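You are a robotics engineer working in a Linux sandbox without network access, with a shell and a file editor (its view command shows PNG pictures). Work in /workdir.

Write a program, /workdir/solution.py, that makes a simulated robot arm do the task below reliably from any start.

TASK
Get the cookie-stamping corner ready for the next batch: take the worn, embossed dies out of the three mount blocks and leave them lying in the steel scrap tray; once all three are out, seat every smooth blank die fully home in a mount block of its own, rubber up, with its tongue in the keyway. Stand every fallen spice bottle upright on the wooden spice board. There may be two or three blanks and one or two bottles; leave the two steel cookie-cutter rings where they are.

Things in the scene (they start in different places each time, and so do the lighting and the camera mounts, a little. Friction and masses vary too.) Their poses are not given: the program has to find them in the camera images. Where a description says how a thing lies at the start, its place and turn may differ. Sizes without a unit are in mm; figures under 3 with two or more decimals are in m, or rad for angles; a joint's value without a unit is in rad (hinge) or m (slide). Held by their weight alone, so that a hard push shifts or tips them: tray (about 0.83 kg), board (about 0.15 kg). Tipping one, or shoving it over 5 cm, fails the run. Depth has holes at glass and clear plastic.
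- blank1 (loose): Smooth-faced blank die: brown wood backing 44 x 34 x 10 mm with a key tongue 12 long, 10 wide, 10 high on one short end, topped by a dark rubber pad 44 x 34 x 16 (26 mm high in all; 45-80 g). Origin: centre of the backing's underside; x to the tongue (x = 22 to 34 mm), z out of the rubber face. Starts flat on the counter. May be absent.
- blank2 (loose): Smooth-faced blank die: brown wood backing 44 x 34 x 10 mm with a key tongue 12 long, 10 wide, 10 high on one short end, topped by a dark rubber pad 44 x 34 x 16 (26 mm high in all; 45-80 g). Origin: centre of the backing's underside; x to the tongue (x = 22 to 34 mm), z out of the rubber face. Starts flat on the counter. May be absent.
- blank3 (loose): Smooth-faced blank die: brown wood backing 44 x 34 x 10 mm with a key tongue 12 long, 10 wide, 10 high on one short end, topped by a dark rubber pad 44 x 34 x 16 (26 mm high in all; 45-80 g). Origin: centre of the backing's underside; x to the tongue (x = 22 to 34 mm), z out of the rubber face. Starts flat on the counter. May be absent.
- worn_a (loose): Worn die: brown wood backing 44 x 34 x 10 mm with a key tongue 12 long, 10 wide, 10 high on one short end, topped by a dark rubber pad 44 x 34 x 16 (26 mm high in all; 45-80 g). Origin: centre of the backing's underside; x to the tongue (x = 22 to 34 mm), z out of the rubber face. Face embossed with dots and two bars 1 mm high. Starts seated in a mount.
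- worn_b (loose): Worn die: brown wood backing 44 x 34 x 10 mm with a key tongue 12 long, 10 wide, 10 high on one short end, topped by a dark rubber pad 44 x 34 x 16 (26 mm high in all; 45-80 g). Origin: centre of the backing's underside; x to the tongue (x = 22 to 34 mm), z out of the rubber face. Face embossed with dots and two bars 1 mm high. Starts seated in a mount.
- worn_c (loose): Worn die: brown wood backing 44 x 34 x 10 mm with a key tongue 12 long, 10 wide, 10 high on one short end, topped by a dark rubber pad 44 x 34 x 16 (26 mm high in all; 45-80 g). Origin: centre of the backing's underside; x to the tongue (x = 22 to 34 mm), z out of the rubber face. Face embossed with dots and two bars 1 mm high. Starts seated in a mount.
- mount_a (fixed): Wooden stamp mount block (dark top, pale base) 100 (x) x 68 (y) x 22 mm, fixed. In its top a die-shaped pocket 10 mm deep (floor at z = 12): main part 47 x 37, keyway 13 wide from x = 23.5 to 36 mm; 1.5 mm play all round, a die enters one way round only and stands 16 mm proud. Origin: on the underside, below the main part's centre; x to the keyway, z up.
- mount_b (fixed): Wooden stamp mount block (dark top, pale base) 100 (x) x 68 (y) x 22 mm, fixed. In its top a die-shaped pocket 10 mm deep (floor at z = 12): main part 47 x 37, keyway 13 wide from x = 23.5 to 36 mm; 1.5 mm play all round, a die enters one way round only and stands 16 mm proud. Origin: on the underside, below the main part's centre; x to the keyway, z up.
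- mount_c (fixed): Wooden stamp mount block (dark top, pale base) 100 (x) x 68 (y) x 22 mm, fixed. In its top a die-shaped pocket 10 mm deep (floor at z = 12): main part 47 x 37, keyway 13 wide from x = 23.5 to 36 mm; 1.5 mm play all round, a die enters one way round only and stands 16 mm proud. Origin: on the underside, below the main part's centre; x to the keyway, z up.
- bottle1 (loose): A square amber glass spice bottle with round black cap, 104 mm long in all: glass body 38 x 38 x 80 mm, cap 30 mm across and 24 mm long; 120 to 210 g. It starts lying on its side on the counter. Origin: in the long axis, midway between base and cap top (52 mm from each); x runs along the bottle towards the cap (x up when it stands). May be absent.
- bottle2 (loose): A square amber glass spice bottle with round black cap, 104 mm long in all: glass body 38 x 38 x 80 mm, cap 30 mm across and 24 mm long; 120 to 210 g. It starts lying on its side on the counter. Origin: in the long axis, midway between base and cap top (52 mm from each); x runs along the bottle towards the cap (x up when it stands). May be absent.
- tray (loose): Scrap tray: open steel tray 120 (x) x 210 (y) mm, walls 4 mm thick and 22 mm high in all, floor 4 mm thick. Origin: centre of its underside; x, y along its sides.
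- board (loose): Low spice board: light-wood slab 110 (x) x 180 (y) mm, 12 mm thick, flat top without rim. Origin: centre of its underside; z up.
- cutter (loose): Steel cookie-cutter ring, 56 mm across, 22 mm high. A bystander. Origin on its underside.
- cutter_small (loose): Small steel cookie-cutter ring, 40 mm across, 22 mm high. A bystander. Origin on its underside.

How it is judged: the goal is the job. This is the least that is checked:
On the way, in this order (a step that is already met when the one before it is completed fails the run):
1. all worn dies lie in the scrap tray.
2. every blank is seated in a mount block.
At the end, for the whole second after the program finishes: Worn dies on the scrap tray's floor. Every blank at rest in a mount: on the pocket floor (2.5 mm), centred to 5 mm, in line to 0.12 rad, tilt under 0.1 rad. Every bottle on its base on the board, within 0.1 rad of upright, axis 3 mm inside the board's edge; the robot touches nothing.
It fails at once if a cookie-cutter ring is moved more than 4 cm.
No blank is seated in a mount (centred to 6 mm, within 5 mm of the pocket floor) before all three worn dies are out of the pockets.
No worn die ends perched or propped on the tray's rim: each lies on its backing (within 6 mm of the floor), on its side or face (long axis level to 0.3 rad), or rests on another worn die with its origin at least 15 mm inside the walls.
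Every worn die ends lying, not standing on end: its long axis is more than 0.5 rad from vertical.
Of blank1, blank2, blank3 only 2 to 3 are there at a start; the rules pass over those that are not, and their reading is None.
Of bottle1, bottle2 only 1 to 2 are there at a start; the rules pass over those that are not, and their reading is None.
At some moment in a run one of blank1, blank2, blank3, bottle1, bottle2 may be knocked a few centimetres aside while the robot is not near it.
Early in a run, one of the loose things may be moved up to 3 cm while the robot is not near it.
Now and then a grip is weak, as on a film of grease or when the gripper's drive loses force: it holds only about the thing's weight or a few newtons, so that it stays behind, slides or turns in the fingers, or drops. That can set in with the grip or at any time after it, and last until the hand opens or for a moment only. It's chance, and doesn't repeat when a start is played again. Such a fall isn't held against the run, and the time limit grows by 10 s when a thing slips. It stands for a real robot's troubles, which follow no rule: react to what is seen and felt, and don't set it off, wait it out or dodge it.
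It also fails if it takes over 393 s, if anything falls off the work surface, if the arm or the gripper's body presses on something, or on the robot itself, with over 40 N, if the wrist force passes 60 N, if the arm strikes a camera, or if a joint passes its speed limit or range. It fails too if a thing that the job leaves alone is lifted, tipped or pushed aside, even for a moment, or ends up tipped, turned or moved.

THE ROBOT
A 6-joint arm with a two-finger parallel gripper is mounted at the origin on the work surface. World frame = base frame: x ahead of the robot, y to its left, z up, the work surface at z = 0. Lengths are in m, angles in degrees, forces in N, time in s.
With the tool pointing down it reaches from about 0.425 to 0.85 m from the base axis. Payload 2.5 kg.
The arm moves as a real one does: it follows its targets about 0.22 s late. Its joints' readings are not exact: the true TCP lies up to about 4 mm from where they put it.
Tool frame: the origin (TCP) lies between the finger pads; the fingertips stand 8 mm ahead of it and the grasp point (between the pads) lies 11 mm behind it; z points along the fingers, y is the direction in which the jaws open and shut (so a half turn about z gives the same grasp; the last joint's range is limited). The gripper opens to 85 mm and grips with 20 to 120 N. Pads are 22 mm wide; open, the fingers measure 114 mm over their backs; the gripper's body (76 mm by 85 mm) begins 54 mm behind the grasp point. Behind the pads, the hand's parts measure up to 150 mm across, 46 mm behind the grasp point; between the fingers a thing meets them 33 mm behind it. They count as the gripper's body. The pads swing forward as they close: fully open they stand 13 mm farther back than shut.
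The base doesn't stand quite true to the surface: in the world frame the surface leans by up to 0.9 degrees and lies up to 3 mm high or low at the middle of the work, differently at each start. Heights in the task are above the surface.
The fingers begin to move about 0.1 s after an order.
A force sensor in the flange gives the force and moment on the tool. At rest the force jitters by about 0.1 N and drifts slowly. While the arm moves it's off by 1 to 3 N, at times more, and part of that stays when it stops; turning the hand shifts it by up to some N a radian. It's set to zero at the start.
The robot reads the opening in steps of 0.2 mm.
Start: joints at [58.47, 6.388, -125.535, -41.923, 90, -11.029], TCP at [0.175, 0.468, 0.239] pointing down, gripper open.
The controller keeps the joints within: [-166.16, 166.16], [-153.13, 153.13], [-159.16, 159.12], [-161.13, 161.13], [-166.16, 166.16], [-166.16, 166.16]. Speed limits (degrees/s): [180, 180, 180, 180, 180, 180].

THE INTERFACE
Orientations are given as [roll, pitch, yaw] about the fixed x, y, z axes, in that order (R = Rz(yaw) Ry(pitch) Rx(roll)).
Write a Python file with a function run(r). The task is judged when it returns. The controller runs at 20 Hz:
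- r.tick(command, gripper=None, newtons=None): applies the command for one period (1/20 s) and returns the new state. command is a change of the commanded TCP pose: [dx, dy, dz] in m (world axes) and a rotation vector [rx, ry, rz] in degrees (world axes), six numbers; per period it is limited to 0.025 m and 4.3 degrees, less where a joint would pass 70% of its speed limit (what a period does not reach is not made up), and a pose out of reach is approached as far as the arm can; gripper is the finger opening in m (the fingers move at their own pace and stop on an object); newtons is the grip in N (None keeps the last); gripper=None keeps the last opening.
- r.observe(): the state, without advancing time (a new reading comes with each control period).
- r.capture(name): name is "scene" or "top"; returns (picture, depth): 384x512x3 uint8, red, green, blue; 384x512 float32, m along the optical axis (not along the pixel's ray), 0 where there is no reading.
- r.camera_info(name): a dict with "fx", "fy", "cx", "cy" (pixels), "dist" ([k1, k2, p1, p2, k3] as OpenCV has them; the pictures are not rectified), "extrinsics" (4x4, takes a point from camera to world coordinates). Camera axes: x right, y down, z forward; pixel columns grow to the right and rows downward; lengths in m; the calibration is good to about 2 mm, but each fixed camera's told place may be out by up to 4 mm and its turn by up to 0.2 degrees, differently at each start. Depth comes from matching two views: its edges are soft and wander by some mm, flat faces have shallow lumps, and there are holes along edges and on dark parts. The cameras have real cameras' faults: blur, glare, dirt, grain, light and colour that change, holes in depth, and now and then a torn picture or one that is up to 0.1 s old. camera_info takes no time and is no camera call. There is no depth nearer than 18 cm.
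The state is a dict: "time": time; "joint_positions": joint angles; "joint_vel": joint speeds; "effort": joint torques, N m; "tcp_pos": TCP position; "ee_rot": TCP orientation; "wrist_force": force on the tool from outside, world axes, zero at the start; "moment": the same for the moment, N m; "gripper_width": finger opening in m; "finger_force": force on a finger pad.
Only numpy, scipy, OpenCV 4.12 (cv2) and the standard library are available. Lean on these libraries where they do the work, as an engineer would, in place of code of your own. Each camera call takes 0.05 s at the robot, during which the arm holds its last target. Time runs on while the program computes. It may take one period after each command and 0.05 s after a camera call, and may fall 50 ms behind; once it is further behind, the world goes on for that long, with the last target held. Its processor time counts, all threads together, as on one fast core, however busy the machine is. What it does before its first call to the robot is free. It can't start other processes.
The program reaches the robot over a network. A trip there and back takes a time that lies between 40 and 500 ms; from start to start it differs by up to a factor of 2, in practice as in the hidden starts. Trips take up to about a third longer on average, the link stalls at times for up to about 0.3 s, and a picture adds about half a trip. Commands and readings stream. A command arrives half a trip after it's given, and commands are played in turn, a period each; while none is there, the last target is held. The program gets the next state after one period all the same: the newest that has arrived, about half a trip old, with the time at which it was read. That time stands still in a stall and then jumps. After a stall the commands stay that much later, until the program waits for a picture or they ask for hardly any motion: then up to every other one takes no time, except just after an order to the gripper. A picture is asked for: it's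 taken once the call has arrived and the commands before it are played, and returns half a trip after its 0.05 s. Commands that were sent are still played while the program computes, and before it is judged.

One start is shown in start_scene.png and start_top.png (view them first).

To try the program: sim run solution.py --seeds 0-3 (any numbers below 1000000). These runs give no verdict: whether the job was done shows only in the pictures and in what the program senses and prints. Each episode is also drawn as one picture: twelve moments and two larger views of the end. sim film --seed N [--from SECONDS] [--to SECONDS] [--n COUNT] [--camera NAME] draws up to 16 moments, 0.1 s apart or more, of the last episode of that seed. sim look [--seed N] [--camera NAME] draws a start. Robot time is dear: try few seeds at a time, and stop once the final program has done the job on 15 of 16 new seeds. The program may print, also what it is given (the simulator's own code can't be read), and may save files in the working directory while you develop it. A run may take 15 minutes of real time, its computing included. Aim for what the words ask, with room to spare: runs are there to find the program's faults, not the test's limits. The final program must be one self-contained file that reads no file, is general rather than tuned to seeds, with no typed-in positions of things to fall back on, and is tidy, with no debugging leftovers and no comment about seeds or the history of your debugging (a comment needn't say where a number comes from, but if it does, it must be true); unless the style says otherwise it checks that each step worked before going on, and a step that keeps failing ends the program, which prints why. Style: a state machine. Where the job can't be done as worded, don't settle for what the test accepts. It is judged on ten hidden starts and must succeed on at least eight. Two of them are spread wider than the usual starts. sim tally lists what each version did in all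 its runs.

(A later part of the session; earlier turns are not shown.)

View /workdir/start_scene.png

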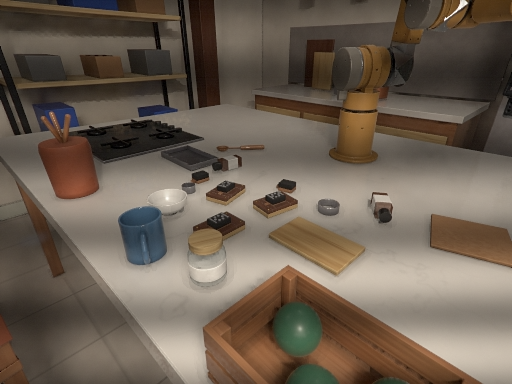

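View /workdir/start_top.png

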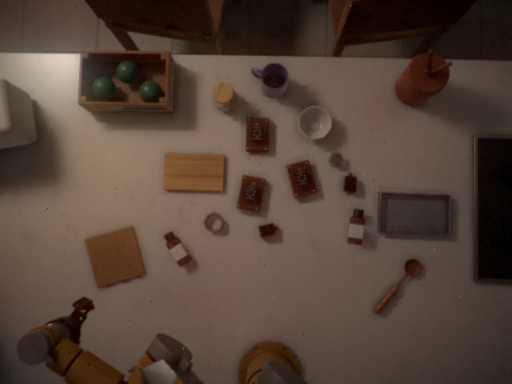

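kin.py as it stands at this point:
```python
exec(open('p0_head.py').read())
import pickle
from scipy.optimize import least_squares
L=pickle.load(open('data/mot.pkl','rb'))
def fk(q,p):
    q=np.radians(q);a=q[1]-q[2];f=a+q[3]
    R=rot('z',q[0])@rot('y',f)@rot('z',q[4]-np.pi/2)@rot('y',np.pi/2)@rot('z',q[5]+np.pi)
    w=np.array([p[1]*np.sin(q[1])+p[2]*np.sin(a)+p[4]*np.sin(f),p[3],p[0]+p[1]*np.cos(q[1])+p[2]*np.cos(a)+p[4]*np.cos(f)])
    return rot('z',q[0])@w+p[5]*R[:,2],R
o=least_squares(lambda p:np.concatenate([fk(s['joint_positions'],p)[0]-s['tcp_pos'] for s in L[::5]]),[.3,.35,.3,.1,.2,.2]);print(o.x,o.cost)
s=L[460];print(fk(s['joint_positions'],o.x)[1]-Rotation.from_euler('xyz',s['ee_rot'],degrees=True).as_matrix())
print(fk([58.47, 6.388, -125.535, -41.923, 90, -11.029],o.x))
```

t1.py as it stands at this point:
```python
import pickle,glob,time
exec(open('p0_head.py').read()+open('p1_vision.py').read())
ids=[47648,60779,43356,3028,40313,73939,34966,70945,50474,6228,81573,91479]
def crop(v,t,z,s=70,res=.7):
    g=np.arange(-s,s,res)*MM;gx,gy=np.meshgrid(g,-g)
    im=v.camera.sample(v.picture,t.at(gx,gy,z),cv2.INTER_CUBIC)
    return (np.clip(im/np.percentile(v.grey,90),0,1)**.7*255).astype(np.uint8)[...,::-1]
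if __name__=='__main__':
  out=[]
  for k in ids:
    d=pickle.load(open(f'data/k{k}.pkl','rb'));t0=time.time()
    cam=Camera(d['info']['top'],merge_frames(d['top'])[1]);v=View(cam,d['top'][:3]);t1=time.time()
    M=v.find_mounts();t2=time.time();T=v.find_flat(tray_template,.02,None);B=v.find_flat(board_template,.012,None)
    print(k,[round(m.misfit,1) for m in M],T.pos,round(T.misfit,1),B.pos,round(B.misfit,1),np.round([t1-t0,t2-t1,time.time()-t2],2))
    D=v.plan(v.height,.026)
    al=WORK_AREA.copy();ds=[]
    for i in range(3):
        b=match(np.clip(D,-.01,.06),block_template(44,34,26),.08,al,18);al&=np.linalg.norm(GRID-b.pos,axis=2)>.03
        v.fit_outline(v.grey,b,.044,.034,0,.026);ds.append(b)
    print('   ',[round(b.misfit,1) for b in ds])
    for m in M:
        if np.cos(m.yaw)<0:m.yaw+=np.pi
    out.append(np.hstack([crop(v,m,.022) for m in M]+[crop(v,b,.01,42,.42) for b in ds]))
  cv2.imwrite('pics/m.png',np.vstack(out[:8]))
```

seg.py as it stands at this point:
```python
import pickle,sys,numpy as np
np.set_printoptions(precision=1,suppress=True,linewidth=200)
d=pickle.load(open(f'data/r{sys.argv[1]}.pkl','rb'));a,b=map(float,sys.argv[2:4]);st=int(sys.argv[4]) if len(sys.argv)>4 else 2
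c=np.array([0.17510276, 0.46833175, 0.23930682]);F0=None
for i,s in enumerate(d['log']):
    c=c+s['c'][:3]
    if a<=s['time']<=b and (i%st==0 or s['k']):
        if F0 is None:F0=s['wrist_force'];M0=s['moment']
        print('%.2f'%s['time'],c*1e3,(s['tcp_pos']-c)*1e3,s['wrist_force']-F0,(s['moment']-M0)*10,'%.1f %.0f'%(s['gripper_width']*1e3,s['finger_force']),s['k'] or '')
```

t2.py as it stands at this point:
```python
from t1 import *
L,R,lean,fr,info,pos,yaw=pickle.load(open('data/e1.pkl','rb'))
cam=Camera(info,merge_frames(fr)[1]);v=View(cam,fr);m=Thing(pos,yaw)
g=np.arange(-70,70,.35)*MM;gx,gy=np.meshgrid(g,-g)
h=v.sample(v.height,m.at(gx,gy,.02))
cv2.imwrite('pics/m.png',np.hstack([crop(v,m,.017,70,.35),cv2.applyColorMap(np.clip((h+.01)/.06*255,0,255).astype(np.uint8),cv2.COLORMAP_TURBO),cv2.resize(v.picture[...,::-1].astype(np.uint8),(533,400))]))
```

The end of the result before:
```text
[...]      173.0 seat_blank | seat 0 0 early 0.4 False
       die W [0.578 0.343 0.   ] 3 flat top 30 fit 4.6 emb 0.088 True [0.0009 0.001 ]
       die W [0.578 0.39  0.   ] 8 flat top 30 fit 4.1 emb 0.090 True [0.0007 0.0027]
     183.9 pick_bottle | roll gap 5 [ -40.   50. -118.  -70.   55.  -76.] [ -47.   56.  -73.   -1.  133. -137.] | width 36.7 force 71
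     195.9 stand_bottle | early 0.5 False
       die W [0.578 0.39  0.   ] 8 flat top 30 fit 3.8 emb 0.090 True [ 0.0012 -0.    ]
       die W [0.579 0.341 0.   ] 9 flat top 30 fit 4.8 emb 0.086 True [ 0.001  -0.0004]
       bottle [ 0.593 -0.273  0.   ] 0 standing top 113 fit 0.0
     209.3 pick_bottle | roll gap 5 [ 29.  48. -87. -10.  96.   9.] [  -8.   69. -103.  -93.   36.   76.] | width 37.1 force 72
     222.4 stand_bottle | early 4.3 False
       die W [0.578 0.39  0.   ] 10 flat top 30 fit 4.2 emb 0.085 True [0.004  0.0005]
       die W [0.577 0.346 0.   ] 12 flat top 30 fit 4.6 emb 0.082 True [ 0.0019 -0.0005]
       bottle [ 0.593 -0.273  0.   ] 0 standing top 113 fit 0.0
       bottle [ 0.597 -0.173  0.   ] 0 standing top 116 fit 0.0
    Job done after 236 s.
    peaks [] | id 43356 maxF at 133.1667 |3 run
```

```bash
cd /workdir; cat > caps.py <<'E'
import pickle,sys,numpy as np,cv2
exec(open('p0_head.py').read()+open('p1_vision.py').read())
d=pickle.load(open(f'data/r{sys.argv[1]}.pkl','rb'));x,y,s=map(float,sys.argv[2:5])
import itertools
G=[(t,[f for _,f in g]) for t,g in itertools.groupby(d['caps'],lambda c:c[0])]
cam=Camera(d['info'],merge_frames(G[0][1])[1]);out=[]
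for t,fr in G:
    if len(sys.argv)>5 and not float(sys.argv[5])<=t<=float(sys.argv[6]):continue
    v=View(cam,fr[-3:]);g=np.linspace(-s,s,300);gx,gy=np.meshgrid(g,g);P=np.dstack([x-gy,y-gx,0*gx+.02])
    im=(np.clip(cam.sample(v.picture,P,cv2.INTER_CUBIC)/np.percentile(v.grey,90),0,1)**.7*255).astype(np.uint8)[...,::-1].copy()
    h=cv2.applyColorMap(np.clip((v.sample(v.height,P)+.01)/.07*255,0,255).astype(np.uint8),cv2.COLORMAP_TURBO);h[v.sample(v.holes,P)>.5]=0
    cv2.putText(im,'%.0f'%t,(2,15),0,.6,(0,0,255));out.append(np.vstack([im,h]))
while len(out)%5:out.append(out[0]*0)
cv2.imwrite('pics/m.png',np.vstack([np.hstack(out[k:k+5]) for k in range(0,len(out),5)]))
E
python3 caps.py 47648 .58 .09 .16 90 400; grep -A12 '129.8 pick' run_2-4.log | head -5; grep -B9 '129.8 pick' run_2-4.log;  grep -B9 '175.9 pick' run_2-4.log; python3 seg.py 7425 0 0;python3 seg.py 47648 146 151 3; sim film --seed 2 --from 146 --to 172 --n 12
```

View /workdir/pics/m.png

```text
     129.8 pick_blank
       gaps [((6.1), 50), ((34.3), 60)]
       squeeze 43.4
       width 33.8 force 3
     148.1 seat_blank
       mount [ 0.629 -0.243  0.   ] [ -9. -11. -12. -12.] 7.5
       die b [0.496 0.084 0.   ] -134 flat top 26 fit 4.0 emb 0.015 False 0
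       die W [ 0.523 -0.359  0.   ] 6 flat top 30 fit 4.3 emb 0.091 False 0
       die W [ 0.53  -0.417  0.   ] 5 flat top 30 fit 5.8 emb 0.068 False 0
       die W [ 0.536 -0.475  0.   ] 2 flat top 30 fit 4.3 emb 0.071 False 0
       bottle [0.36  0.291 0.   ] 10 flat top 39 fit 6.9
       bottle [ 0.471 -0.18   0.   ] 338 flat top 38 fit 7.0
       tray [ 0.528 -0.414  0.   ] 4.6 board [0.522 0.306 0.   ] 2.5
     129.8 choose
     129.8 pick_blank
       mount [ 0.629 -0.243  0.   ] [ -8.  -9. -11. -10.] 9.7
       die b [0.503 0.081 0.   ] 134 flat top 26 fit 4.0 emb 0.020 True [0.0017 0.0051]
       die W [ 0.522 -0.36   0.   ] 10 flat top 30 fit 4.2 emb 0.086 False 0
       die W [ 0.53  -0.416  0.   ] 3 flat top 30 fit 4.9 emb 0.076 False 0
       die W [ 0.536 -0.475  0.   ] 4 flat top 30 fit 4.2 emb 0.076 False 0
       bottle [0.36  0.291 0.   ] 8 flat top 39 fit 6.7
       bottle [ 0.471 -0.18   0.   ] 338 flat top 38 fit 6.7
       tray [ 0.528 -0.414  0.   ] 4.4 board [0.522 0.306 0.   ] 2.3
     175.9 choose
     175.9 pick_blank
146.04 [487.7  85.   18.4] [-0.  -0.1  2.4] [0. 0. 0.] [0. 0. 0.] 50.0 0 
146.20 [487.7  85.   18.4] [ 0.  -0.1  1.4] [-0.2 -0.8  0.2] [-0.  -0.2  0.1] 50.0 0 
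146.35 [487.7  85.   18.4] [-0.  -0.1  0.4] [-0.8 -0.2  0.4] [ 0.  -0.1 -0. ] 50.0 0 
146.39 [487.7  85.   18.4] [-0.1 -0.1  0.3] [-0.7 -0.2 -0. ] [-0.  -0.1  0. ] 50.0 0 {'gripper': np.float64(0.049980000000000004), 'newtons': 20}
146.45 [487.7  85.   18.4] [-0.  -0.1  0.1] [-1.  -0.6 -0.3] [ 0.  -0.2  0. ] 50.0 0 {'gripper': np.float64(0.04748), 'newtons': 20}
146.50 [487.7  85.   18.4] [-0.  -0.1  0.1] [-1.1 -0.4  0. ] [ 0.  -0.2 -0.1] 50.0 0 {'gripper': np.float64(0.04498), 'newtons': 20}
146.55 [487.7  85.   18.4] [-0.  -0.1  0.1] [-0.6 -0.1 -0.2] [-0.1 -0.2  0. ] 50.0 0 {'gripper': np.float64(0.04248), 'newtons': 20}
146.60 [487.7  85.   18.4] [ 0.  -0.1  0.1] [-1.3 -0.1 -0.8] [-0.1 -0.2  0. ] 50.0 0 {'gripper': np.float64(0.039979999999999995), 'newtons': 20}
146.64 [487.7  85.   18.4] [ 0.  -0.1  0.1] [-0.8 -0.5 -0.5] [ 0.1 -0.2 -0. ] 50.0 0 {'gripper': np.float64(0.03747999999999999), 'newtons': 20}
146.69 [487.7  85.   18.4] [ 0.  -0.1  0.1] [-0.7 -0.2 -0. ] [-0.  -0.1  0. ] 50.0 0 {'gripper': np.float64(0.03497999999999999), 'newtons': 20}
146.74 [487.7  85.   18.4] [ 0.  -0.1  0. ] [-0.9 -0.1 -0.4] [-0.  -0.2  0.1] 50.0 0 {'gripper': np.float64(0.03247999999999999), 'newtons': 20}
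146.80 [487.7  85.   18.4] [-0.  -0.1  0. ] [-0.8 -0.6 -0.4] [-0.1 -0.2  0.1] 50.0 0 {'gripper': np.float64(0.029979999999999986), 'newtons': 20}
146.85 [487.7  85.   18.4] [ 0.  -0.1  0. ] [-0.6 -0.  -0.3] [-0.1 -0.2 -0.1] 48.6 0 {'gripper': 0.0, 'newtons': 60}
146.94 [487.7  85.   18.4] [-0.  -0.1  0. ] [-0.7 -0.2 -0. ] [-0.1 -0.3 -0.1] 44.5 0 
147.09 [487.7  85.   18.4] [-0.  -0.1  0. ] [-0.5  0.2 -0.2] [ 0.  -0.2 -0.1] 37.1 0 
147.25 [487.7  85.   18.4] [ 0.4 -0.2  0.4] [-1.1 -0.7  3. ] [0.1 0.3 0.1] 32.3 60 
147.40 [487.7  85.   18.4] [ 0.4 -0.1  0.4] [-0.  -0.3 -0.5] [-0.4 -0.6 -0. ] 32.6 49 
147.55 [487.7  85.   18.4] [0.2 0.  0.1] [-0.5 -0.3 -0.3] [ 0.1 -0.2  0.1] 33.8 3 
147.70 [487.7  85.   19. ] [ 0.2  0.  -0.4] [-0.7 -0.4 -0.4] [ 0.  -0.2 -0. ] 33.8 3 
147.85 [487.7  85.   24.9] [ 0.2  0.1 -6.4] [-0.6 -0.9  0.1] [-0.  -0.2 -0. ] 33.8 3 
148.00 [487.7  84.9  30.9] [  0.2   0.2 -12.4] [-0.4 -0.6 -0.2] [-0.  -0.2  0. ] 33.8 3 
148.15 [487.6  84.9  33.6] [  0.3   0.2 -15.1] [-0.6 -0.3 -0.3] [-0.1 -0.3  0. ] 33.8 3 
148.30 [487.6  84.8  44.3] [  0.3   0.3 -22.8] [-0.4 -0.9 -1.1] [-0.1 -0.2  0.1] 33.8 3 
148.45 [487.5  84.6  63.8] [  0.4   0.5 -36.4] [-0.7 -0.1  0.1] [ 0.  -0.2 -0.1] 33.8 2 
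148.60 [487.4  84.5  69. ] [  0.5   0.6 -36.8] [-0.7 -0.1 -0.5] [ 0.  -0.2 -0.2] 33.3 3 
148.75 [488.5  84.8  69. ] [ -1.7   0.3 -31.6] [-0.4 -0.3 -2.4] [-0.1 -0.1 -0. ] 10.4 0 
148.90 [495.5  86.8  69.1] [ -8.   -1.7 -16. ] [-0.6  0.  -0.6] [-0.1 -0.1 -0. ] 0.0 0 
149.04 [510.3  91.1  69.2] [-22.1  -6.   -3.9] [-0.3 -0.5 -0.4] [-0.  -0.4  0. ] 0.0 0 
149.20 [529.4  96.9  69.4] [-42.1 -11.9  -1.6] [-1.  -0.3 -1.2] [-0.1 -0.3 -0.1] 0.0 0 
149.35 [549.  102.9  69.5] [-58.2 -17.8  -1.5] [-0.5 -0.7 -1.6] [-0.3  0.   0. ] 0.0 0 
149.50 [568.5 109.1  69.7] [-66.9 -21.2  -0.5] [-2.7 -0.1 -0.5] [-0.2  0.  -0.1] 0.0 0 
149.65 [587.9 115.5  69.9] [-70.3 -22.9  -0.6] [-0.2 -1.  -0.2] [-0.1 -0.2 -0. ] 0.0 0 
149.80 [607.3 122.   70.1] [-71.1 -23.8  -0.9] [-2.3  0.2 -0.5] [ 0.1 -0.3 -0.1] 0.0 0 
149.95 [626.7 128.8  70.3] [-71.4 -24.5  -1.2] [-0.8 -1.8  0.3] [ 0.1 -0.2 -0. ] 0.0 0 
150.10 [646.  135.6  70.4] [-71.5 -25.2  -1.5] [-0.7  0.3 -0.5] [-0.  -0.3 -0.3] 0.0 0 
150.24 [664.9 142.6  70.6] [-72.2 -26.   -1.8] [ 0.3 -1.4 -2.2] [ 0.1 -0.3 -0.1] 0.0 0 
150.39 [679.4 148.   70.7] [-67.5 -24.9  -2.1] [-2.2 -1.  -0.4] [ 0.  -0.2 -0.3] 0.0 0 
150.54 [686.2 150.5  70.8] [-55.1 -20.7  -2.3] [-1.5 -2.6 -1.1] [ 0.1 -0.2 -0.3] 0.0 0 
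150.70 [687.2 151.   70.8] [-36.1 -13.9  -2.5] [-1.  -1.9 -1.1] [ 0.2 -0.4 -0.3] 0.0 0 
150.74 [687.2 151.   70.8] [-31.1 -12.1  -2.6] [-0.9 -3.1 -0.3] [ 0.1 -0.5 -0.3] 0.0 0 {'gripper': 0.01, 'newtons': None}
150.84 [687.2 151.   70.8] [-20.3  -8.   -2.7] [-0.8 -3.8 -0.1] [ 0.3 -0.4 -0.2] 0.0 0 
150.99 [687.2 151.   70.8] [-9.  -3.7 -2.9] [ 0.4 -2.5 -1.5] [ 0.1 -0.4 -0.2] 0.0 0 
picture: /workdir/pics/part_0_2.png
```

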